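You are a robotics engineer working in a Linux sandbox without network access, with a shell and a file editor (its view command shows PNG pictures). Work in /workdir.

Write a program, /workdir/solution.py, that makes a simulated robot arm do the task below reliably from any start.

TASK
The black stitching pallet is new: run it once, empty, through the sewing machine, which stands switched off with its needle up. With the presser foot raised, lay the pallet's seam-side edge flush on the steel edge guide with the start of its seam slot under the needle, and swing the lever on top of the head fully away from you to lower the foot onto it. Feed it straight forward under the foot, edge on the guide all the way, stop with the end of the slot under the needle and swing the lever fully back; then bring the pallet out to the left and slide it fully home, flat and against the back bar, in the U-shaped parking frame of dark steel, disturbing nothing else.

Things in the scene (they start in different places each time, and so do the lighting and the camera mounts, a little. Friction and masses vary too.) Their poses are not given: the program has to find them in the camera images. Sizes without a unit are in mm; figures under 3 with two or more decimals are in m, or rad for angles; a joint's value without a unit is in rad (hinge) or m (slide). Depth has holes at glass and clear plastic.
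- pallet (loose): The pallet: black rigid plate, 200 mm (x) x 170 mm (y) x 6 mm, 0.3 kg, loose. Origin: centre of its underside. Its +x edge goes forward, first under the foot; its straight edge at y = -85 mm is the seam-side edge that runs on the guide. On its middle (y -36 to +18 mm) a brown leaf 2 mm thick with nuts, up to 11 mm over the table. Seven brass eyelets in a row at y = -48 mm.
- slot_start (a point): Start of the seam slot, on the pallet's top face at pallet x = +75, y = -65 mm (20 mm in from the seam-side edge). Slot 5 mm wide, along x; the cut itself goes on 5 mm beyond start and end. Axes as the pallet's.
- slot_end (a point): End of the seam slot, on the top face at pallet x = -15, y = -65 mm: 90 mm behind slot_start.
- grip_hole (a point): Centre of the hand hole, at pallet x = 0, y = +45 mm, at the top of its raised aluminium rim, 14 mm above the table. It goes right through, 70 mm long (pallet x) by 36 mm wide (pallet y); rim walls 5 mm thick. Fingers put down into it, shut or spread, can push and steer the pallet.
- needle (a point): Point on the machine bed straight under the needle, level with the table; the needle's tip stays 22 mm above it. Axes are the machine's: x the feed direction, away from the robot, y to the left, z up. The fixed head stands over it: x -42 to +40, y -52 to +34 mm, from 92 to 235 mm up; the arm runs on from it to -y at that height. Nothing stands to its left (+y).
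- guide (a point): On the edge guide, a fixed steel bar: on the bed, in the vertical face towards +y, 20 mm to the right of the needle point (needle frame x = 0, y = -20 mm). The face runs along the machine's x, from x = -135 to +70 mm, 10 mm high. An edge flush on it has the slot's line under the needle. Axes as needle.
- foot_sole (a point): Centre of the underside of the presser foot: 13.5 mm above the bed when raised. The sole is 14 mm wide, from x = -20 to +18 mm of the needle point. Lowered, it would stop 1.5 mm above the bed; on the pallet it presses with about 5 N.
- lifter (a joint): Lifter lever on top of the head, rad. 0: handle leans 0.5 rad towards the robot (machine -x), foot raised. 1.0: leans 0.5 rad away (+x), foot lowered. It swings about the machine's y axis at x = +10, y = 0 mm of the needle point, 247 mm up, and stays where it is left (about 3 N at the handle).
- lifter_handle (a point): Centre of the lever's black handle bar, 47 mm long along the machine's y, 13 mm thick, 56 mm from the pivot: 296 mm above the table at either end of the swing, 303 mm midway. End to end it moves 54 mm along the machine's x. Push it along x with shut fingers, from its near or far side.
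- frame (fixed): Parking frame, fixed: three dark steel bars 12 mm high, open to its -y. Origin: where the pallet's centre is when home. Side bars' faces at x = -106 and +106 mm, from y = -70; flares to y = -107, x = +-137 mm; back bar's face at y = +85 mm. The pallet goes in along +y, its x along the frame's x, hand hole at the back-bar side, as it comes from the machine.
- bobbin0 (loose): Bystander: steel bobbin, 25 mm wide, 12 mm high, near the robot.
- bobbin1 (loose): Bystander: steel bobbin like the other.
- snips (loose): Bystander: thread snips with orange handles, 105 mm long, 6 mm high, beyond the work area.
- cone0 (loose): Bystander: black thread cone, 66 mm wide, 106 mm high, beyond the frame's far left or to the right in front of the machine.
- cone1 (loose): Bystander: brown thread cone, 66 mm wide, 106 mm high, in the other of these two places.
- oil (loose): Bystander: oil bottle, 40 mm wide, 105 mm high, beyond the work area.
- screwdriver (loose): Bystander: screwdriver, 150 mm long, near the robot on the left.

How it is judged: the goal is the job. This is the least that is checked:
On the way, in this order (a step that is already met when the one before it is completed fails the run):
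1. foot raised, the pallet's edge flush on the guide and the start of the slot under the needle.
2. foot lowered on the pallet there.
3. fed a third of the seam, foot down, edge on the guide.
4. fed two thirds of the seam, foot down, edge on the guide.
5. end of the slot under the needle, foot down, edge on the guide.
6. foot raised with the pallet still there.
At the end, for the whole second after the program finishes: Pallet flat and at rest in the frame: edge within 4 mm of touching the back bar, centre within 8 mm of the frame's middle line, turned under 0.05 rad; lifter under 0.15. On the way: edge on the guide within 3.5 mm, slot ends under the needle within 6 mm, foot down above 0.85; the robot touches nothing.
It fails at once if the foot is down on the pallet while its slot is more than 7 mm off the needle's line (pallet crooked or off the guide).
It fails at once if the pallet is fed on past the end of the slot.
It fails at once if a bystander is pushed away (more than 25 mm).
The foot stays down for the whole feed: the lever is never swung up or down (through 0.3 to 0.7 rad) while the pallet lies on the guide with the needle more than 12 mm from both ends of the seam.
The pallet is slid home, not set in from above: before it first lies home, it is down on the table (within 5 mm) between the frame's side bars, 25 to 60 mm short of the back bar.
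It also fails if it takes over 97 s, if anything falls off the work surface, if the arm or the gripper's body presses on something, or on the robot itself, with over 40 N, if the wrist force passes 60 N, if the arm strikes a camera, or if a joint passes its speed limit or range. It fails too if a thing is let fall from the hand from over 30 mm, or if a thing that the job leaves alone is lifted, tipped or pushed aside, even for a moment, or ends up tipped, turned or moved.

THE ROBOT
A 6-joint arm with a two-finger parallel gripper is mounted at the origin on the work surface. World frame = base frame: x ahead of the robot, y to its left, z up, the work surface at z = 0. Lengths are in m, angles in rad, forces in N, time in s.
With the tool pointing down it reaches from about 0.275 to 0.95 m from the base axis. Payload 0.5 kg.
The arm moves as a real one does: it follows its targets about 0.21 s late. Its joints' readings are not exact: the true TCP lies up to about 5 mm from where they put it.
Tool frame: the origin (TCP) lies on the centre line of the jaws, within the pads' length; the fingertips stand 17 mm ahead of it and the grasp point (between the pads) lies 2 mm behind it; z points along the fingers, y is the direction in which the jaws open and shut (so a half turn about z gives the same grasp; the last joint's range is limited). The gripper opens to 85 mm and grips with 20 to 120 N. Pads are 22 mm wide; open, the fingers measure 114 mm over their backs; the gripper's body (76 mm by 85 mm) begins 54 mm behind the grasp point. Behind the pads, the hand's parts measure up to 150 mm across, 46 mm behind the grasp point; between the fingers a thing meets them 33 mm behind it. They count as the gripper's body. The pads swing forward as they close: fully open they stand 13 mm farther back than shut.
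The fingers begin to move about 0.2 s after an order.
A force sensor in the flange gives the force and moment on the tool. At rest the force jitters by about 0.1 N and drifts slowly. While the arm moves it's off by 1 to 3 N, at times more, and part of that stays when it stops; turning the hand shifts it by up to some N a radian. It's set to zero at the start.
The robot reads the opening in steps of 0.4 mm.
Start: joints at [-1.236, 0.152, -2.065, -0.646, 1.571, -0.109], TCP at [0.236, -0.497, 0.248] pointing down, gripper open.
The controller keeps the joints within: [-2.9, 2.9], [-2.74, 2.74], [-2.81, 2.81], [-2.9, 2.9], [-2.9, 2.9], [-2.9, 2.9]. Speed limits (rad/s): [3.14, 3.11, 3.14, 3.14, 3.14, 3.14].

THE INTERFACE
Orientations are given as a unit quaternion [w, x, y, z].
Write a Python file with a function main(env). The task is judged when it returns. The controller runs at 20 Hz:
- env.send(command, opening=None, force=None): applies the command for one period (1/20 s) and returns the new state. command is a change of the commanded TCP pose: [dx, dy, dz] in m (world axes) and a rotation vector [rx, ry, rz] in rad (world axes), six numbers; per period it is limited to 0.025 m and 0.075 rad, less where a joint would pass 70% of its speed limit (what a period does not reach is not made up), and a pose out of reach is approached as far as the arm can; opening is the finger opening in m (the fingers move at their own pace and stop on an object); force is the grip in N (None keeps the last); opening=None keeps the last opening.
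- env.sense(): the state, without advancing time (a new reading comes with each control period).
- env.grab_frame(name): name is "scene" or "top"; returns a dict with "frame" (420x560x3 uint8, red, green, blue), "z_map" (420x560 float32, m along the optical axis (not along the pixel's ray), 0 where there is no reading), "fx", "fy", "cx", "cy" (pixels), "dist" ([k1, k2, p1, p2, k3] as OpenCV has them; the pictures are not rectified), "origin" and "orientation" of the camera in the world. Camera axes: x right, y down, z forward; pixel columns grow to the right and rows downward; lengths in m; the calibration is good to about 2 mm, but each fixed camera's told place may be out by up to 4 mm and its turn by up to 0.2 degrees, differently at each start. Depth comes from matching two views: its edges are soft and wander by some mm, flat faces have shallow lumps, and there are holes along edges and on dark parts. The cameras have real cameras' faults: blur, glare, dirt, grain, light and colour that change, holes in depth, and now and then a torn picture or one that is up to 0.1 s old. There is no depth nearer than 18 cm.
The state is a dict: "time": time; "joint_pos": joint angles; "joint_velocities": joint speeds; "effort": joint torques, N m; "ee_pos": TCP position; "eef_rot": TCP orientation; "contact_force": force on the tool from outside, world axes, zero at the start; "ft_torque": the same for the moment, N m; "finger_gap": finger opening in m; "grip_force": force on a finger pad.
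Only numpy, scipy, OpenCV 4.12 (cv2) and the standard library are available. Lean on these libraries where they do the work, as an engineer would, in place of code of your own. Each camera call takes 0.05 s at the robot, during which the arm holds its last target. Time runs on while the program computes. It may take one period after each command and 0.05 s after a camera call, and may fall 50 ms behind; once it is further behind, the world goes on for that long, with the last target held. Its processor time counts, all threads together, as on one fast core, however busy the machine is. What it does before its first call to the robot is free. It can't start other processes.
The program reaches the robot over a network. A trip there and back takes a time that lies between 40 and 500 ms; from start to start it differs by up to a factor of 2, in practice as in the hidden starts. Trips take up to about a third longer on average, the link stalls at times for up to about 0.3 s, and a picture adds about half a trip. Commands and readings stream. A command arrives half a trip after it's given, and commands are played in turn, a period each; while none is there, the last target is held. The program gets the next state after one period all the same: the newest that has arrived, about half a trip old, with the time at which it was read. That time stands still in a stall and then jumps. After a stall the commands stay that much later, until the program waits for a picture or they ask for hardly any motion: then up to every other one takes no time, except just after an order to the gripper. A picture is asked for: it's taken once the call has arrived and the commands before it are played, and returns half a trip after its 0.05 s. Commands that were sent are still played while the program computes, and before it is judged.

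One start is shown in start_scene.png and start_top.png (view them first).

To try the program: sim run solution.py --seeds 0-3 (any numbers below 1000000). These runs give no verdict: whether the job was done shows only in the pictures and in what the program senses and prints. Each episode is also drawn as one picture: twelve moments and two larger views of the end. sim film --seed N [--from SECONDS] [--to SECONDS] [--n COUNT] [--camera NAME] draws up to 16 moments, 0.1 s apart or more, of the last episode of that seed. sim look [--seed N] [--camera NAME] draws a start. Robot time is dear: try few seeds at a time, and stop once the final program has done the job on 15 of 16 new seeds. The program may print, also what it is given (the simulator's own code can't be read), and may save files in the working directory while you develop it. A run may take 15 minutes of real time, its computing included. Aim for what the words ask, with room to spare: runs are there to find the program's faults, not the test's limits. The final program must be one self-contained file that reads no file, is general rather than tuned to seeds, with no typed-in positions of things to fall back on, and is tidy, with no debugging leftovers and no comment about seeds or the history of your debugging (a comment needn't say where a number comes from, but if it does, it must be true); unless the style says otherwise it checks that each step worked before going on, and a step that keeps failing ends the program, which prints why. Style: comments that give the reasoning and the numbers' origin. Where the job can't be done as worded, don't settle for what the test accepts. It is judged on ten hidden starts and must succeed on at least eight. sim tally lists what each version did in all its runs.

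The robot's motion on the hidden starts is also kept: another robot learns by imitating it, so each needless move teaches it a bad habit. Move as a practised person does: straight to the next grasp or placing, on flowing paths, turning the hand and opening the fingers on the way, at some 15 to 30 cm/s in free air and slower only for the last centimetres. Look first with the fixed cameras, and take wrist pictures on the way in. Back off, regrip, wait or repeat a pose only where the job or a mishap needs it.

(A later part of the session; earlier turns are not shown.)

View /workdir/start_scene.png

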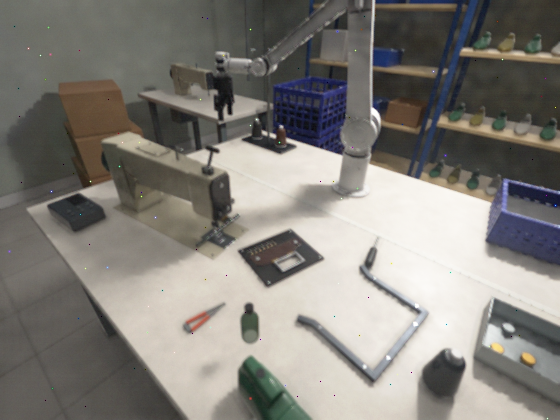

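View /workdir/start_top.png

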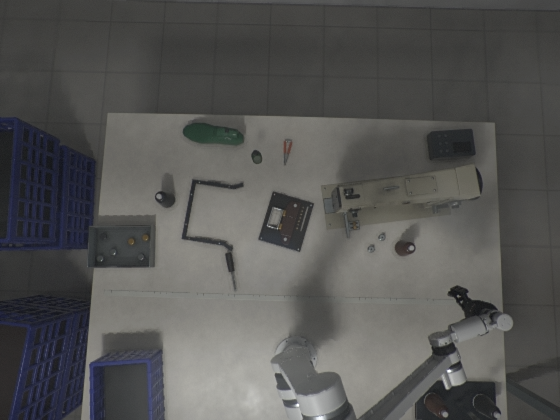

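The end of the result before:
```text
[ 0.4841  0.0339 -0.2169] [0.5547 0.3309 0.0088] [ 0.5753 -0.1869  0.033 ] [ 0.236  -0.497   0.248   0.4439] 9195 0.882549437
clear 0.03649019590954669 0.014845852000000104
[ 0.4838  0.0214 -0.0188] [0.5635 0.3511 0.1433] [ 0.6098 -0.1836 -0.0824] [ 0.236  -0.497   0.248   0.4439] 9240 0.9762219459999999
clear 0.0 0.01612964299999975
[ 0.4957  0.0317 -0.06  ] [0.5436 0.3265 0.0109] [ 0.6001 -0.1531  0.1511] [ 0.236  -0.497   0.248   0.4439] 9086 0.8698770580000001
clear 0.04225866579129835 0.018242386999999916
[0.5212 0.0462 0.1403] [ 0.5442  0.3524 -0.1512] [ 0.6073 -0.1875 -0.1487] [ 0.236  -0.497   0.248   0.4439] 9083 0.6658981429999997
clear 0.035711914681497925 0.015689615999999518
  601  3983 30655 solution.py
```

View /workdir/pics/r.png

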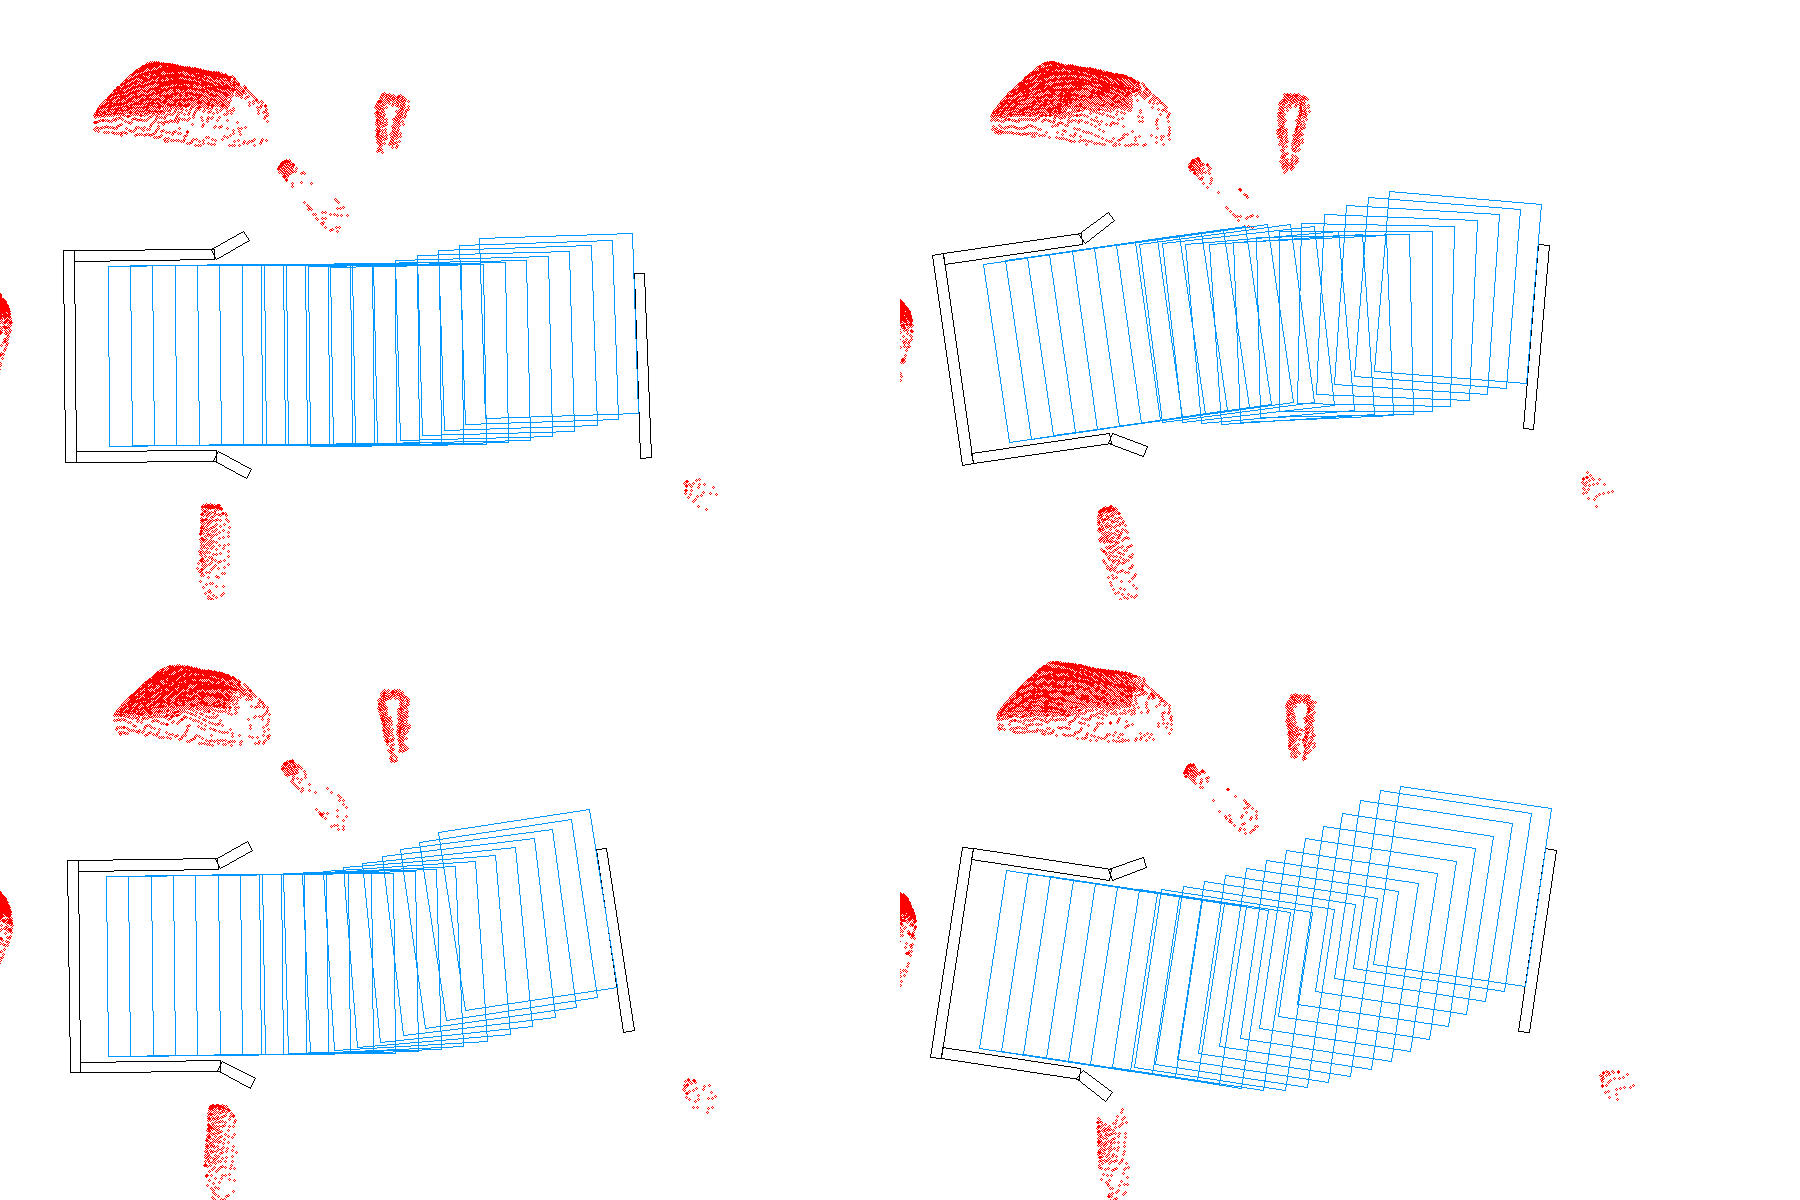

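```bash
cd /workdir; python3 - <<'E'
s=open("solution.py").read()
old=s[s.index("        raised = (points[..., 2] > 2.5"):s.index("        known = placed(PALLET")]
new='''        height = np.nan_to_num(points[..., 2], nan=-1.0)
        # At the outline of a tall thing the depth smears into points in mid-air; drop those.
        solid = ndimage.morphological_gradient(height, 3) < 15 * MM
        raised = (height > 3 * MM) & (height < 0.12) & solid & self._in_area(points)
        # Specks of a few pixels are lumps in the depth, not things.
        labels, _ = ndimage.label(raised)
        xy = points[raised & (np.bincount(labels.ravel())[labels] > 20)][::3, :2]
'''
s=s.replace(old,new)
old=s[s.index("    def clearance("):s.index("    def park(")]
new='''    def clearances(self, legs):
        """Distance from the pallet to the nearest bystander, at intervals along these legs."""
        gaps = []
        for x, y, _, yaw in rounded_path(self.arm.target, legs)[0][::15]:
            offsets = np.abs(to_local(np.array([x, y, yaw]), self.bystanders) + self.hold) - PALLET_HALF
            gaps.append(np.linalg.norm(np.maximum(offsets, 0), axis=1).min(initial=np.inf))
        return np.array(gaps)

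'''
s=s.replace(old,new)
old=s[s.index("        # The straightest route with"):s.index("        inside = (")]
new='''        # The last 40 mm of the snips' points are too thin to show in the depth, so ask for 55 mm of
        # room: take the straightest route that has it, or else the one that lacks least.
        routes = [route(bow * MM) for bow in (0, -15, -30, -45, 15, 30)]
        legs = min(routes, key=lambda legs: np.sum(np.maximum(55 * MM - self.clearances(legs), 0) ** 2))
        if self.clearances(legs).min() == 0:
            raise JobError("a bystander blocks the way to the parking frame")
'''
s=s.replace(old,new)
open("solution.py","w").write(s)
E
sed -i 's/j.clearance(legs)/j.clearances(legs[:3]).min()/' off.py; python3 off.py
cat > v6.py <<'E'
import pickle,glob,numpy as np,solution as S,cProfile,pstats
np.set_printoptions(precision=1,suppress=True)
class Env:
    def __init__(s,fr): s.fr=fr;s.i=0
    def grab_frame(s,n): s.i+=1; return s.fr[s.i%len(s.fr)]
    def sense(s): return dict(ee_pos=np.array([.236,-.497,.248]),eef_rot=np.array([0,.8454,-.5341,0]),contact_force=np.zeros(3),time=0)
rng=np.random.default_rng(0)
for p in sorted(glob.glob("data/g*")):
    e=Env([f for n,f in pickle.load(open(p,'rb')) if n=="scene"]); j=S.Job(e); c=j.camera; P=c.look(3)
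    print([(c.fit(P,S.PALLET,j.pallet+rng.uniform(-1,1,3)*[.005,.005,.03])-j.pallet)*1000 for i in range(4)])
    out=[]
    for w in(10,12,14,16):
        F=[S.block(-106-w,106+w,85,85+w,12),S.block(-106-w,-106,-70,85,12),S.block(106,106+w,-70,85,12),S.slanted_bar(-106-w/2,-70,-132,-106,w,12),S.slanted_bar(106+w/2,-70,132,-106,w,12)]
        q=c.fit(P,F,j.frame); L=S.to_local(q,P[...,:2]); m=(abs(L[...,0])<.14)&(abs(L[...,1]-.02)<.1)&(P[...,2]<.02)
        r=(c._render(c.rays,S.placed(F,q))-P[...,2])[m]; out.append(round(r.std()*1000,2))
    print(out)
pr=cProfile.Profile();pr.runcall(S.Job,e);pstats.Stats(pr).sort_stats('cumtime').print_stats('solution',10)
E
python3 v6.py
```

View /workdir/pics/r.png

```text
Traceback (most recent call last):
  File "/workdir/off.py", line 2, in <module>
    S=types.ModuleType("S"); exec(open("solution.py").read().replace("if self.clearance(legs) < 5 * MM","if False"),S.__dict__)
                             ~~~~^^^^^^^^^^^^^^^^^^^^^^^^^^^^^^^^^^^^^^^^^^^^^^^^^^^^^^^^^^^^^^^^^^^^^^^^^^^^^^^^^^^^^^^^^^^^^^
  File "<string>", line 3
    routes = [route(bow * MM) for bow in (0, -15, -30, -45, 15, 30)]
IndentationError: unexpected indent
Traceback (most recent call last):
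  File "/workdir/v6.py", line 1, in <module>
    import pickle,glob,numpy as np,solution as S,cProfile,pstats
  File "/workdir/solution.py", line 3
    routes = [route(bow * MM) for bow in (0, -15, -30, -45, 15, 30)]
IndentationError: unexpected indent
```

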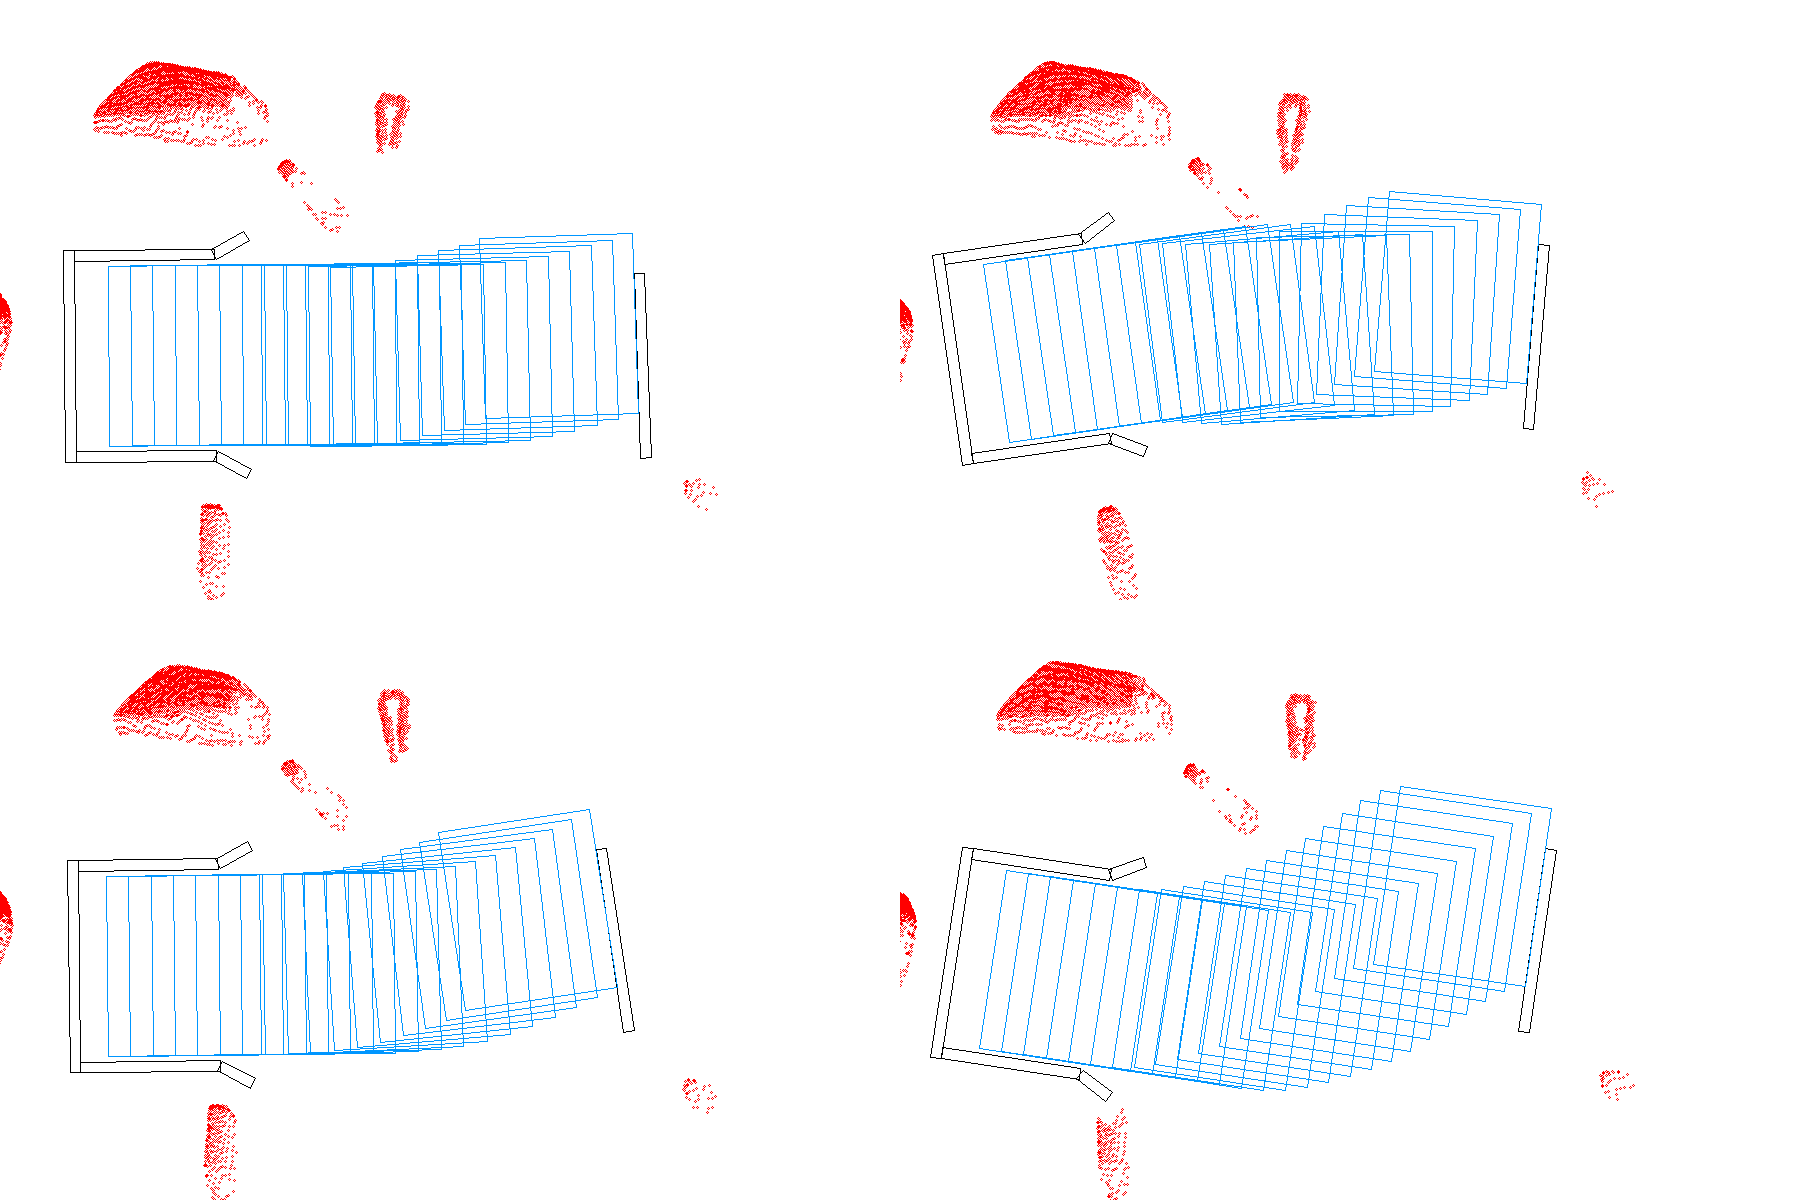

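```bash
cd /workdir; python3 - <<'E'
s=open("solution.py").read()
new='''        # The last 40 mm of the snips' points are too thin to show in the depth, so ask for 55 mm of
        # room: take the straightest route that has it, or else the one that lacks least.
        routes = [route(bow * MM) for bow in (0, -15, -30, -45, 15, 30)]
        legs = min(routes, key=lambda legs: np.sum(np.maximum(55 * MM - self.clearances(legs), 0) ** 2))
        if self.clearances(legs).min() == 0:
            raise JobError("a bystander blocks the way to the parking frame")
'''
s=s.replace(new,"")
a=s.index("        # The straightest route with"); b=s.index("        inside = (self.holding")
s=s[:a]+new+s[b:]
open("solution.py","w").write(s)
E
wc solution.py; python3 off.py && python3 v6.py
```

View /workdir/pics/r.png

```text
  604  4023 30920 solution.py
[ 0.4841  0.0339 -0.2169] [0.5547 0.3309 0.0088] [ 0.5753 -0.1869  0.033 ] [ 0.236  -0.497   0.248   0.4439] 2333 0.7392325479999999
clear 0.08985668556781405 0.014944771000000134
[ 0.4838  0.0214 -0.0188] [0.5635 0.3511 0.1433] [ 0.6098 -0.1836 -0.0824] [ 0.236  -0.497   0.248   0.4439] 2337 0.7587384989999999
clear 0.06049169810052987 0.015304721000000132
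[ 0.4957  0.0317 -0.06  ] [0.5436 0.3265 0.0109] [ 0.6001 -0.1531  0.1511] [ 0.236  -0.497   0.248   0.4439] 2330 0.8485462470000003
clear 0.0810262579533449 0.014609071000000196
[0.5212 0.0462 0.1403] [ 0.5442  0.3524 -0.1512] [ 0.6073 -0.1875 -0.1487] [ 0.236  -0.497   0.248   0.4439] 2296 0.7400041570000004
clear 0.06743727786012596 0.015418477999999958
[array([ 0. , -0. , -1.8]), array([-0.1, -0. , -7. ]), array([-0. ,  0.5, -4.9]), array([ 0.1, -0.1,  0.8])]
[np.float64(1.79), np.float64(1.36), np.float64(1.12), np.float64(1.25)]
[array([-0.3, -0.2, -3. ]), array([-0.2, -0.5,  2.2]), array([-0.3, -0.4, -2.3]), array([-0.2, -0.4, -0.7])]
[np.float64(1.66), np.float64(1.26), np.float64(1.11), np.float64(1.32)]
[array([ 0.1, -0.1,  2. ]), array([ 0.1, -0.1,  3.6]), array([ 0.1, -0.1,  4.1]), array([ 0.1, -0. ,  2.6])]
[np.float64(1.61), np.float64(1.23), np.float64(1.12), np.float64(1.36)]
[array([ 0.2, -0.1, -0.3]), array([ 0.2, -0.1,  0.2]), array([ 0.2, -0. ,  0.1]), array([0.4, 0.1, 2.8])]
[np.float64(1.65), np.float64(1.28), np.float64(1.21), np.float64(1.53)]
         31211 function calls (31191 primitive calls) in 0.403 seconds

   Ordered by: cumulative time
   List reduced from 292 to 24 due to restriction <'solution'>
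   List reduced from 24 to 10 due to restriction <10>

   ncalls  tottime  percall  cumtime  percall filename:lineno(function)
        1    0.000    0.000    0.403    0.403 /workdir/solution.py:432(__init__)
        2    0.003    0.002    0.289    0.145 /workdir/solution.py:214(find)
        2    0.000    0.000    0.149    0.074 /workdir/solution.py:190(fit)
       60    0.005    0.000    0.125    0.002 /workdir/solution.py:203(misfit)
       60    0.096    0.002    0.112    0.002 /workdir/solution.py:178(_render)
        8    0.001    0.000    0.102    0.013 /workdir/solution.py:206(slopes)
       57    0.019    0.000    0.076    0.001 /workdir/solution.py:115(shape_height)
        1    0.002    0.002    0.044    0.044 /workdir/solution.py:138(__init__)
        1    0.003    0.003    0.033    0.033 /workdir/solution.py:232(find_machine)
     1112    0.025    0.000    0.031    0.000 /workdir/solution.py:101(to_local)
```

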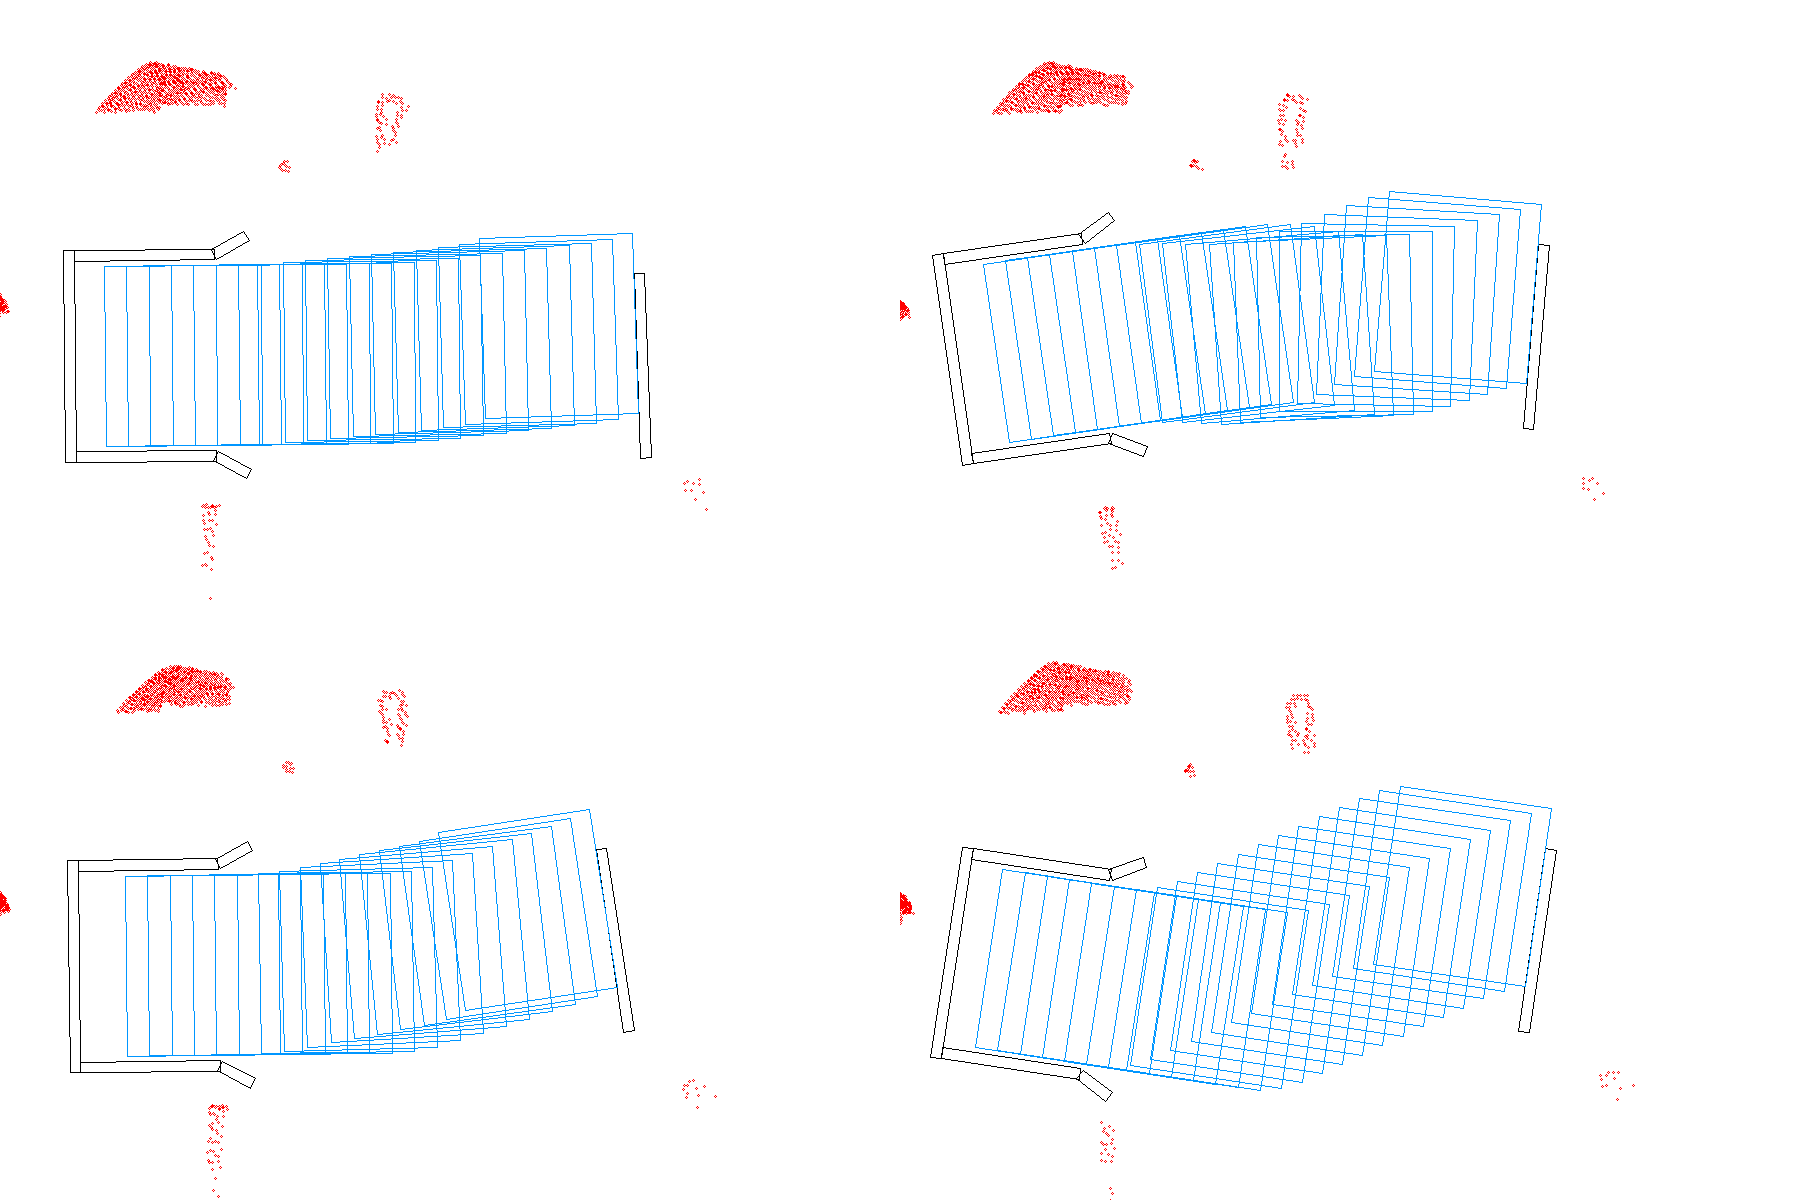

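```bash
cd /workdir; cat > ed.py <<'E'
def edit(*pairs):
    s=open("solution.py").read()
    for a,b in pairs:
        assert s.count(a)==1,(s.count(a),a)
        s=s.replace(a,b)
    open("solution.py","w").write(s)
E
python3 - <<'E'
from ed import edit
edit(("""    block(-118, 118, 85, 97, 12), block(-118, -106, -70, 85, 12), block(106, 118, -70, 85, 12),
    slanted_bar(-112, -70, -132, -106, 12, 12), slanted_bar(112, -70, 132, -106, 12, 12)]""",
"""    block(-120, 120, 85, 99, 12), block(-120, -106, -70, 85, 12), block(106, 120, -70, 85, 12),
    slanted_bar(-113, -70, -132, -106, 14, 12), slanted_bar(113, -70, 132, -106, 14, 12)]"""),
('"""Table points (x, y) covered by anything that is not part of the job."""','"""Points on anything low enough to be in the way that is not part of the job."""'),
("        xy = points[raised & (np.bincount(labels.ravel())[labels] > 20)][::3, :2]","        things = points[raised & (np.bincount(labels.ravel())[labels] > 20)][::3]"),
("        return xy[shape_height(known, xy, margin=20 * MM) == 0]","        return things[shape_height(known, things[:, :2], margin=20 * MM) == 0]"),
("    def clearances(self, legs):","    def clearances(self, legs, min_height=0.0):"),
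("        gaps = []\n","        things, gaps = self.bystanders[self.bystanders[:, 2] > min_height, :2], []\n"),
("yaw]), self.bystanders) + self.hold)","yaw]), things) + self.hold)"),
("        if self.clearances(legs).min() == 0:","        # Something only a few mm high may be a lump in the depth: worth a detour, but not a stop.\n        if self.clearances(legs, min_height=7 * MM).min() == 0:"))
E
cat > wrap.py <<'E'

import pickle,os
_main=main
def main(env):
    log=[];pics=[];ev=[];jobs=[]
    class E:
        def sense(s): return env.sense()
        def grab_frame(s,n):
            f=env.grab_frame(n); pics.append((n,env.sense(),f)); return f
        def send(s,c,**k):
            st=env.send(c,**k); a=jobs[0].arm; log.append((a.target.copy()+[c[0],c[1],c[2],c[5]],a.z_trim,st)); return st
    e=E(); run=Job.run; rep=Job.report
    def run2(self): jobs.append(self); self.report("pallet %s machine %s frame %s"%(self.pallet.round(4),self.machine.round(4),self.frame.round(4))); run(self)
    def rep2(self,t):
        rep(self,t+"   hold %s"%(self.hold*1000).round(1))
        if t.startswith("lever") or t.startswith("pallet"): e.grab_frame("top"); e.grab_frame("scene"); ev.append((t,len(pics)-2))
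    Job.run=run2; Job.report=rep2
    try: _main(e); e.grab_frame("top"); e.grab_frame("scene"); ev.append(("end",len(pics)-2))
    finally:
        j=jobs[0]
        pickle.dump((log,pics,ev,j.machine,j.frame,j.camera.origin),open("data/r_%d.pkl"%int(j.machine[0]*1e5),"wb")); print("saved",int(j.machine[0]*1e5))
E
cat solution.py wrap.py > dev.py; sim run dev.py --seeds 0
cat > lg.py <<'E'
import pickle,numpy as np,sys
np.set_printoptions(precision=1,suppress=True,linewidth=200)
log,pics,ev,m,fr,o=pickle.load(open(f"data/r_{sys.argv[1]}.pkl",'rb'))
from per import rot2
R=np.eye(3);R[:2,:2]=rot2(m[2]); o=np.r_[m[:2],0]
for i,(c,tr,s) in enumerate(log):
    if i%int(sys.argv[2])==0 and float(sys.argv[3])<s["time"]<float(sys.argv[4]): print("%.2f"%s["time"],(s["ee_pos"]-o)@R*1000,(c[:3]-s["ee_pos"])@R*1000,s["contact_force"]@R,"%.1f %.1f %.1f"%(tr*1000,s["finger_gap"]*1000,s["grip_force"]))
E
```

```text
seed 0: ran (31.55 s, 1.1 s of it while the program computed)
  peaks (forces smoothed over 0.04 s; joint_speed as a share of its limit): {'wrist_N': 43.19, 'joint_speed': 0.24}
  printed:
      1.1 s  pallet [0.5214 0.0458 0.1444] machine [ 0.6075 -0.1875 -0.1491] frame [ 0.5439  0.3511 -0.1514]   hold [ 0. 45.]
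     10.3 s  seam start: off by +1.2 mm in x, -0.2 mm in y, +0.002 rad   hold [-0.9 44.3]
     14.5 s  lever away: stop met +1.7 mm from where expected   hold [-0.9 44.3]
     23.6 s  seam end: off by -6.8 mm in x, +3.7 mm in y, -0.067 rad   hold [ 2.8 40. ]
     26.7 s  seam end: off by +0.3 mm in x, +3.7 mm in y, -0.073 rad   hold [ 3.2 36.8]
     28.9 s  seam end: off by +0.9 mm in x, +3.5 mm in y, -0.065 rad   hold [ 2.8 36.6]
    Stopped: cannot stop with the end of the slot under the needle.
    saved 60750
seed 0 drawn, picture: /workdir/pics/film_6_0.png
1 run
```

```bash
cd /workdir; python3 lg.py 60750 3 4 27
```

View /workdir/pics/film_6_0.png

```text
4.14 [-165.3  160.5  158.9] [ 26.3  80.3 -34. ] [ 1.7 -2.7 -0.8] 0.0 24.1 0.0
4.29 [-153.1  198.7  149.8] [ 19.3  59.  -59.3] [ 1.2 -0.4  0.6] 0.0 24.1 0.0
4.45 [-142.3  232.5  128.6] [  9.4  28.5 -67.2] [ 2.6  1.  -0.6] 0.0 24.1 0.0
4.60 [-137.3  251.1   97.7] [  4.5   9.9 -54.6] [2.8 0.9 0.1] 0.0 24.1 0.0
4.75 [-136.3  258.    69.1] [  3.4   3.  -33.1] [ 1.7 -1.7  0.6] 0.0 24.1 0.0
4.90 [-136.2  259.7   49.8] [  3.4   1.3 -13.8] [ 2.3 -0.8 -0. ] 0.0 24.1 0.0
5.05 [-134.5  260.3   41.1] [ 1.6  0.7 -5.1] [ 1.9 -0.6 -0. ] 0.0 24.1 0.0
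5.20 [-133.   260.6   38.7] [ 0.2  0.4 -4.2] [ 1.4 -1.  -0.1] 0.0 24.1 0.0
5.34 [-132.6  260.7   37.6] [-0.3  0.3 -4.6] [ 1.7 -0.3  0.2] 0.0 24.1 0.0
5.49 [-132.6  260.7   35.8] [-0.2  0.3 -4.3] [ 2.  -0.8  0.5] 0.0 24.1 0.0
5.63 [-132.7  260.7   34.1] [-0.2  0.3 -4.1] [ 1.3 -0.2  0.2] 0.0 24.1 0.0
5.80 [-132.7  260.7   32.4] [-0.2  0.3 -3.9] [ 1.9 -0.2  0.1] 0.0 24.1 0.0
5.94 [-132.6  260.7   30.9] [-0.2  0.3 -3.9] [ 2.4 -0.4  0. ] 0.0 24.1 0.0
6.09 [-132.6  260.7   29.4] [-0.2  0.3 -3.9] [ 2.1  0.1 -0.3] 0.0 24.1 0.0
6.24 [-132.6  260.7   27.9] [-0.2  0.3 -3.9] [ 1.7 -0.3 -0.1] 0.0 24.1 0.0
6.40 [-132.6  260.7   26.3] [-0.2  0.3 -3.8] [ 2.  -0.4  0.1] 0.0 24.1 0.0
6.54 [-132.6  260.7   24.9] [-0.2  0.3 -3.9] [ 1.7 -0.6  0.3] 0.0 24.1 0.0
6.69 [-132.6  260.7   23.4] [-0.2  0.3 -3.4] [2.3 0.2 0.4] 0.0 24.1 0.0
6.85 [-132.6  260.7   21.9] [-0.2  0.3 -1.9] [ 2.2 -0.1  0.3] 0.0 24.1 0.0
6.98 [-132.7  260.6   20.9] [-0.1  0.3 -0.9] [ 1.5 -0.1  0.4] 0.0 24.1 0.0
7.14 [-132.6  260.7   20.8] [-0.2  0.3 -0.8] [ 1.6 -0.2  0.5] 0.0 26.4 0.0
7.30 [-132.6  260.7   20.7] [-0.2  0.3 -0.7] [ 2.1 -0.4 -1.3] 0.0 47.5 18.7
7.76 [-132.7  260.7   20.4] [ 0.9 -1.7 -0.7] [ 1.2 -0.1  0.1] -0.0 47.5 19.2
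7.90 [-132.7  260.7   20.4] [  5.9 -12.5  -0.7] [ 0.8 -0.2  0.7] -0.1 47.5 19.4
8.04 [-131.4  258.5   20.5] [ 13.9 -30.   -0.7] [ 1.3  1.6 -1.3] -0.1 47.5 18.9
8.20 [-125.6  247.    20.5] [ 18.6 -40.7  -0.8] [ 0.5  1.5 -1. ] -0.2 47.5 18.8
8.35 [-117.3  229.2   20.5] [ 20.7 -45.2  -0.7] [ 1.1 -1.  -0.4] -0.3 47.5 18.9
8.49 [-108.   209.7   20.4] [ 22.  -48.   -0.7] [1.7 1.  0.3] -0.3 47.5 19.1
8.65 [-97.3 187.1  20.4] [ 19.8 -48.6  -0.7] [ 2.9 -2.1 -1.1] -0.4 47.5 19.3
8.80 [-87.  165.1  20.4] [ 11.4 -44.5  -0.7] [3.7 1.4 0.4] -0.5 47.5 19.5
8.96 [-78.7 141.5  20.4] [  3.1 -28.   -0.6] [ 3.3 -0.7  1.9] -0.5 47.5 19.7
9.11 [-75.8 124.3  20.3] [  0.2 -10.8  -0.6] [3.  0.3 2.8] -0.5 47.5 20.0
9.24 [-75.3 116.8  20.3] [-0.3 -3.8 -0.6] [3.5 1.4 3.6] -0.5 47.5 20.2
9.40 [-75.1 114.3  20.3] [-0.5 -2.8 -0.6] [3.6 2.1 4.8] -0.5 47.5 20.5
9.55 [-75.  113.2  20.3] [-0.6 -3.2 -0.5] [3.8 2.1 4.6] -0.4 47.5 20.5
9.71 [-75.  111.8  20.3] [-0.6 -3.3 -0.5] [3.6 1.7 4.5] -0.4 47.5 20.5
9.83 [-74.9 110.5  20.3] [-0.7 -3.5 -0.5] [3.9 2.  5.3] -0.3 47.5 20.5
10.01 [-74.9 109.3  20.3] [-0.7 -3.8 -0.5] [2.9 4.2 5.5] -0.3 47.5 20.6
10.44 [-74.8 109.1  20.3] [-0.8  0.2 -0.8] [3.8 9.8 6. ] 0.0 47.5 20.8
10.59 [-74.8 109.1  20.3] [-0.8  0.2 -0.8] [4.7 9.7 6. ] 0.0 47.5 20.8
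10.74 [-74.8 109.1  20.3] [-0.8  0.2 -0.8] [4.6 9.4 6. ] 0.0 47.5 20.8
10.89 [-75.4 107.6  19.8] [-0.2  1.7  0.5] [ 3.6 -1.4 -0.4] 0.0 35.6 0.0
11.03 [-75.4 107.6  19.8] [-0.2  1.7  9.3] [ 3.9 -0.7 -0.4] 0.0 15.7 0.0
11.18 [-76.3 107.6  19.5] [ 0.7  1.6 29.6] [ 3.6 -1.  -1.6] 0.0 0.0 0.0
11.32 [-75.1 107.5  28.3] [ 0.5  1.7 51.5] [ 2.4 -2.3 -1.5] 0.0 0.0 0.0
11.49 [-73.9 107.5  51.2] [ 2.2  1.9 68.6] [ 3.3 -0.6 -3.3] 0.0 0.0 0.0
11.64 [-75.  107.9  79.5] [ 6.6  1.6 81.4] [ 3.8 -2.4  1.2] 0.0 0.0 0.0
11.78 [-73.6 108.2 113.9] [ 8.4  1.5 88.1] [ 4.8 -2.9 -0.4] 0.0 0.0 0.0
11.94 [-69.6 108.2 156.7] [ 7.5 -2.3 86.2] [ 5.5 -1.8 -1.1] 0.0 0.0 0.0
12.07 [-66.6 108.2 192.9] [  7.3 -20.7  85.1] [ 4.3 -0.5 -1.1] 0.0 0.0 0.0
12.23 [-63.1 105.5 235.4] [  5.3 -50.9  62.3] [ 3.5 -0.3  0.4] 0.0 0.0 0.0
12.39 [-59.9  88.1 271.3] [  2.6 -64.   31.4] [ 2.5  0.5 -1.4] 0.0 0.0 0.0
12.53 [-58.4  62.  290.8] [  4.  -57.4  12.2] [3.2 1.9 1. ] 0.0 0.0 0.0
12.69 [-57.9  32.4 299.6] [ 17.3 -32.4   3.4] [ 3.2 -1.5 -0.5] 0.0 0.0 0.0
12.84 [-52.9  12.  305.7] [ 24.1 -12.   -2.7] [ 2.2 -1.5  0.5] 0.0 0.0 0.0
12.97 [-43.    3.7 305. ] [25.9 -3.7 -2. ] [ 4.5 -1.9  0.4] 0.0 0.0 0.0
13.13 [-31.1   0.3 303.4] [25.8 -0.3 -0.4] [-0.6 -0.7  2.1] 0.0 -0.0 2.0
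13.29 [-18.8  -2.5 303.6] [25.3  2.5 -0.6] [ 0.5 -1.1  0.5] 0.0 -0.0 1.5
13.44 [ -6.7  -2.4 303.8] [20.1  2.4 -0.8] [-0.2 -1.2  1.3] 0.0 -0.0 1.3
13.57 [  3.3  -1.8 303.3] [10.1  1.8 -0.3] [ 0.7 -3.5 -0.7] 0.0 -0.0 1.6
13.72 [ 10.2  -1.1 302.4] [3.7 1.1 0.6] [-0.2 -2.5 -1.6] 0.0 -0.0 1.7
13.88 [ 12.3  -0.5 302.8] [3.1 0.5 0.2] [-0.5 -1.6 -1.8] 0.0 -0.0 1.8
14.03 [ 13.6  -0.3 303.6] [ 3.3  0.3 -0.6] [-0.6 -1.5 -1.6] 0.0 -0.0 1.7
14.18 [ 15.4  -0.3 303.9] [ 3.   0.3 -0.9] [-0.2 -1.2 -0.8] 0.0 -0.0 1.6
14.34 [ 17.   -0.4 303.9] [ 2.9  0.4 -0.9] [-0.3 -1.4 -0.7] 0.0 -0.0 1.5
14.49 [ 18.   -0.4 303.8] [ 3.4  0.4 -0.8] [-8.  -0.9  3.8] 0.0 -0.0 6.1
15.07 [ 18.5  -0.4 303.6] [-2.9  0.4 -0.6] [-18.7  -0.1   8.7] 0.0 -0.0 12.0
15.22 [ 18.5  -0.4 303.6] [-15.2   2.1  -0.6] [-18.4  -0.3   8.9] 0.0 -0.0 12.0
15.36 [ 14.7  -0.3 303.6] [-26.3  18.8  -0.6] [-32.8  -2.4  19. ] 0.0 8.8 21.1
15.53 [  5.2   3.7 304.6] [-35.7  42.1  -2.6] [ 4.4 -2.3 -0.1] 0.0 24.1 0.0
15.67 [ -7.3  18.3 303.2] [-45.5  59.3 -12.8] [ 5.9 -2.  -1.1] 0.0 24.1 0.0
15.81 [-24.6  42.3 301.9] [-43.5  57.2 -39. ] [ 4.2 -1.9  1. ] 0.0 24.1 0.0
15.96 [-44.1  70.9 292. ] [-30.3  37.6 -68.4] [ 4.3 -0.6 -0.2] 0.0 24.1 0.0
16.12 [-60.7  94.8 266.1] [-14.1  14.3 -83.6] [ 4.3 -1.   0.1] 0.0 24.1 0.0
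16.27 [-67.2 104.8 232.8] [ -7.6   4.3 -91.5] [ 4.5 -2.1 -0.2] 0.0 24.1 0.0
16.40 [-69.  107.5 199.3] [ -5.8   1.6 -98.5] [ 2.  -2.9  1.1] 0.0 24.1 0.0
16.57 [-69.5 108.5 153.7] [ -5.3   0.6 -84.9] [ 3.3 -1.1 -0. ] 0.0 24.1 0.0
16.71 [-70.1 108.7 121.2] [ -4.7   0.4 -73.6] [ 3.3 -0.   0.3] 0.0 24.1 0.0
16.87 [-70.  108.7  87.9] [ -4.8   0.3 -50.7] [ 5.  -2.   0.4] 0.0 24.1 0.0
17.02 [-70.6 108.8  62.1] [ -4.2   0.3 -26.1] [ 3.4 -1.1  0.4] 0.0 24.1 0.0
17.17 [-71.6 108.9  46.3] [ -3.2   0.2 -10.3] [ 3.7 -1.   0.4] 0.0 24.1 0.0
17.32 [-73.2 109.   39.9] [-1.6  0.1 -4.4] [ 3.8 -1.5 -0.1] 0.0 24.1 0.0
17.47 [-73.6 109.   38.5] [-1.2  0.  -4.5] [ 4.1 -2.3 -0. ] 0.0 24.1 0.0
17.60 [-73.9 109.   37.3] [-0.9  0.  -4.8] [ 3.6 -1.5 -1. ] 0.0 24.1 0.0
17.77 [-74.3 109.1  35. ] [-0.5 -0.  -4. ] [ 3.6 -0.8 -0. ] 0.0 24.1 0.0
17.93 [-74.6 109.1  33.3] [-0.2 -0.  -3.8] [ 4.  -0.9  0.2] 0.0 24.1 0.0
18.07 [-74.8 109.1  31.7] [-0.  -0.  -3.7] [ 4.3 -0.6  0.6] 0.0 24.1 0.0
18.22 [-75.  109.1  30.2] [ 0.2  0.  -3.7] [ 3.6 -2.  -0. ] 0.0 24.1 0.0
18.38 [-75.2 109.   28.5] [ 0.4  0.  -3.5] [ 3.9 -1.3  0.7] 0.0 24.1 0.0
18.52 [-75.4 109.1  26.9] [ 0.6  0.  -3.4] [ 3.9 -1.6  0.5] 0.0 24.1 0.0
18.67 [-75.6 109.1  25.5] [ 0.8  0.  -3.5] [ 3.5 -1.3 -0.2] 0.0 24.1 0.0
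18.82 [-75.7 109.1  24.2] [ 0.9 -0.  -3.7] [ 3.6 -0.8  0.1] 0.0 24.1 0.0
18.96 [-75.9 109.1  22.7] [ 1.1 -0.  -2.7] [ 4.4 -1.5  0.2] 0.0 24.1 0.0
19.12 [-75.2 109.   21.4] [ 0.5  0.  -1.4] [ 3.9 -1.6  0.5] 0.0 24.1 0.0
19.27 [-74.9 109.   20.8] [ 0.1  0.1 -0.8] [ 3.6 -1.  -0. ] 0.0 24.1 0.0
19.43 [-74.7 109.   20.7] [-0.1  0.1 -0.7] [ 3.6 -1.  -0.1] 0.0 34.9 0.0
19.57 [-74.7 109.   20.5] [-0.   0.1 -0.8] [ 4.6 -0.8 -2.4] 0.0 47.9 18.5
20.00 [-74.7 108.9  20.4] [ 4.7 -0.9 -0.8] [2.4 1.3 1.1] -0.1 47.9 19.4
20.16 [-74.  108.8  20.3] [11.5 -1.4 -0.7] [-2.9  2.2  4.6] -0.1 47.9 20.4
20.31 [-70.7 108.9  20.2] [15.6 -1.5 -0.5] [-8.4  5.7 10.4] -0.1 47.9 22.5
20.43 [-65.4 108.7  20.2] [17.7 -1.3 -0.4] [-9.2  7.  12.1] 0.1 47.9 22.9
20.59 [-58.  108.5  20.1] [17.8 -1.1 -0.4] [-10.2   9.4  12.9] 0.3 47.9 23.3
20.76 [-50.2 108.4  20.1] [17.4 -1.  -0.4] [-13.   11.6  13.4] 0.6 47.9 23.5
20.91 [-43.1 108.3  20.1] [17.7 -0.8 -0.4] [-13.   12.8  12.6] 0.8 47.9 23.5
21.06 [-35.7 108.2  20.1] [17.8 -0.8 -0.4] [-12.   11.7  11.5] 1.1 47.9 23.0
21.18 [-29.6 108.1  20.2] [19.1 -0.7 -0.4] [-11.2  12.2  10.4] 1.3 47.9 22.6
21.34 [-21.8 108.1  20.2] [18.8 -0.6 -0.4] [-10.2  11.8   9. ] 1.5 47.9 22.2
21.50 [-14.1 108.1  20.2] [18.5 -0.7 -0.5] [-10.4  11.3   7.8] 1.6 47.9 21.6
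21.64 [ -7.3 108.3  20.2] [19.1 -0.9 -0.5] [-11.3  14.4   8.5] 1.8 47.9 21.8
21.78 [ -0.3 108.5  20.3] [14.6 -1.  -0.6] [-10.2  14.5   8.2] 1.9 47.9 21.4
21.96 [  7.5 108.7  20.3] [ 6.7 -1.2 -0.6] [-9.7 14.7  6.7] 2.1 47.9 21.0
22.11 [ 10.4 108.7  20.3] [ 3.9 -1.3 -0.6] [-9.2 13.6  6.4] 2.2 47.9 20.8
22.15 [ 10.7 108.7  20.4] [ 3.6 -1.3 -0.6] [-8.8 13.5  5. ] 2.3 47.9 20.5
22.39 [ 11.1 108.7  20.4] [ 3.2 -1.3 -0.7] [-9.3 13.9  5.4] 2.3 47.9 20.6
22.56 [ 11.1 108.7  20.4] [ 3.2 -1.3 -0.7] [-9.  14.   5.3] 2.4 47.9 20.5
22.71 [ 11.1 108.7  20.4] [ 3.2 -1.3 -0.7] [-8.9 14.4  5.5] 2.5 47.9 20.6
23.78 [ 11.1 108.7  20.3] [ 3.6 -1.6 -0.6] [-9.1 14.2  6. ] 2.6 47.9 20.7
23.93 [ 11.1 108.7  20.3] [ 4.4 -2.2 -0.6] [-9.1 14.2  5.6] 2.6 47.9 20.7
24.06 [ 12.3 106.5  21.2] [ 4.4 -0.9 -1.5] [ 1.9 -4.1 -0.2] 2.7 54.0 0.0
24.06 [ 12.3 106.5  21.2] [ 5.5 -1.9 -1.5] [ 1.9 -4.1 -0.2] 2.8 54.0 0.0
24.37 [ 13.6 106.3  20.8] [ 5.4 -2.5 -1.1] [-1.6  2.8 -2.1] 2.7 57.5 22.6
24.50 [ 13.9 106.3  20.8] [ 6.3 -3.4 -1.1] [-2.   2.3 -2.4] 2.6 57.5 22.6
24.68 [ 14.8 106.1  20.7] [ 6.  -3.8 -1.1] [-2.8  4.9 -1.7] 2.5 57.5 22.7
24.82 [ 15.9 105.9  20.7] [ 5.2 -3.7 -1.1] [-3.5  6.2 -1.9] 2.4 57.5 22.7
24.98 [ 17.  105.7  20.7] [ 4.1 -3.5 -1.1] [-3.9  7.1 -0.5] 2.4 57.5 22.7
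25.13 [ 17.8 105.6  20.7] [ 3.2 -3.4 -1. ] [-4.5  8.4  0.4] 2.3 57.5 22.8
25.28 [ 18.3 105.5  20.7] [ 2.7 -3.3 -1. ] [-5.3  8.3  1.7] 2.2 57.5 22.8
25.43 [ 18.4 105.5  20.7] [ 2.6 -3.3 -1. ] [-5.7  8.9  2.5] 2.2 57.5 22.8
25.58 [ 18.5 105.5  20.7] [ 2.5 -3.3 -1. ] [-5.9  9.   2.6] 2.2 57.5 22.9
25.73 [ 18.5 105.5  20.7] [ 2.5 -3.3 -1. ] [-6.2  8.7  3.4] 2.2 57.5 22.9
26.92 [ 18.5 105.5  20.7] [ 2.5 -4.  -1. ] [-6.2  8.7  3.1] 2.2 57.5 22.9
```

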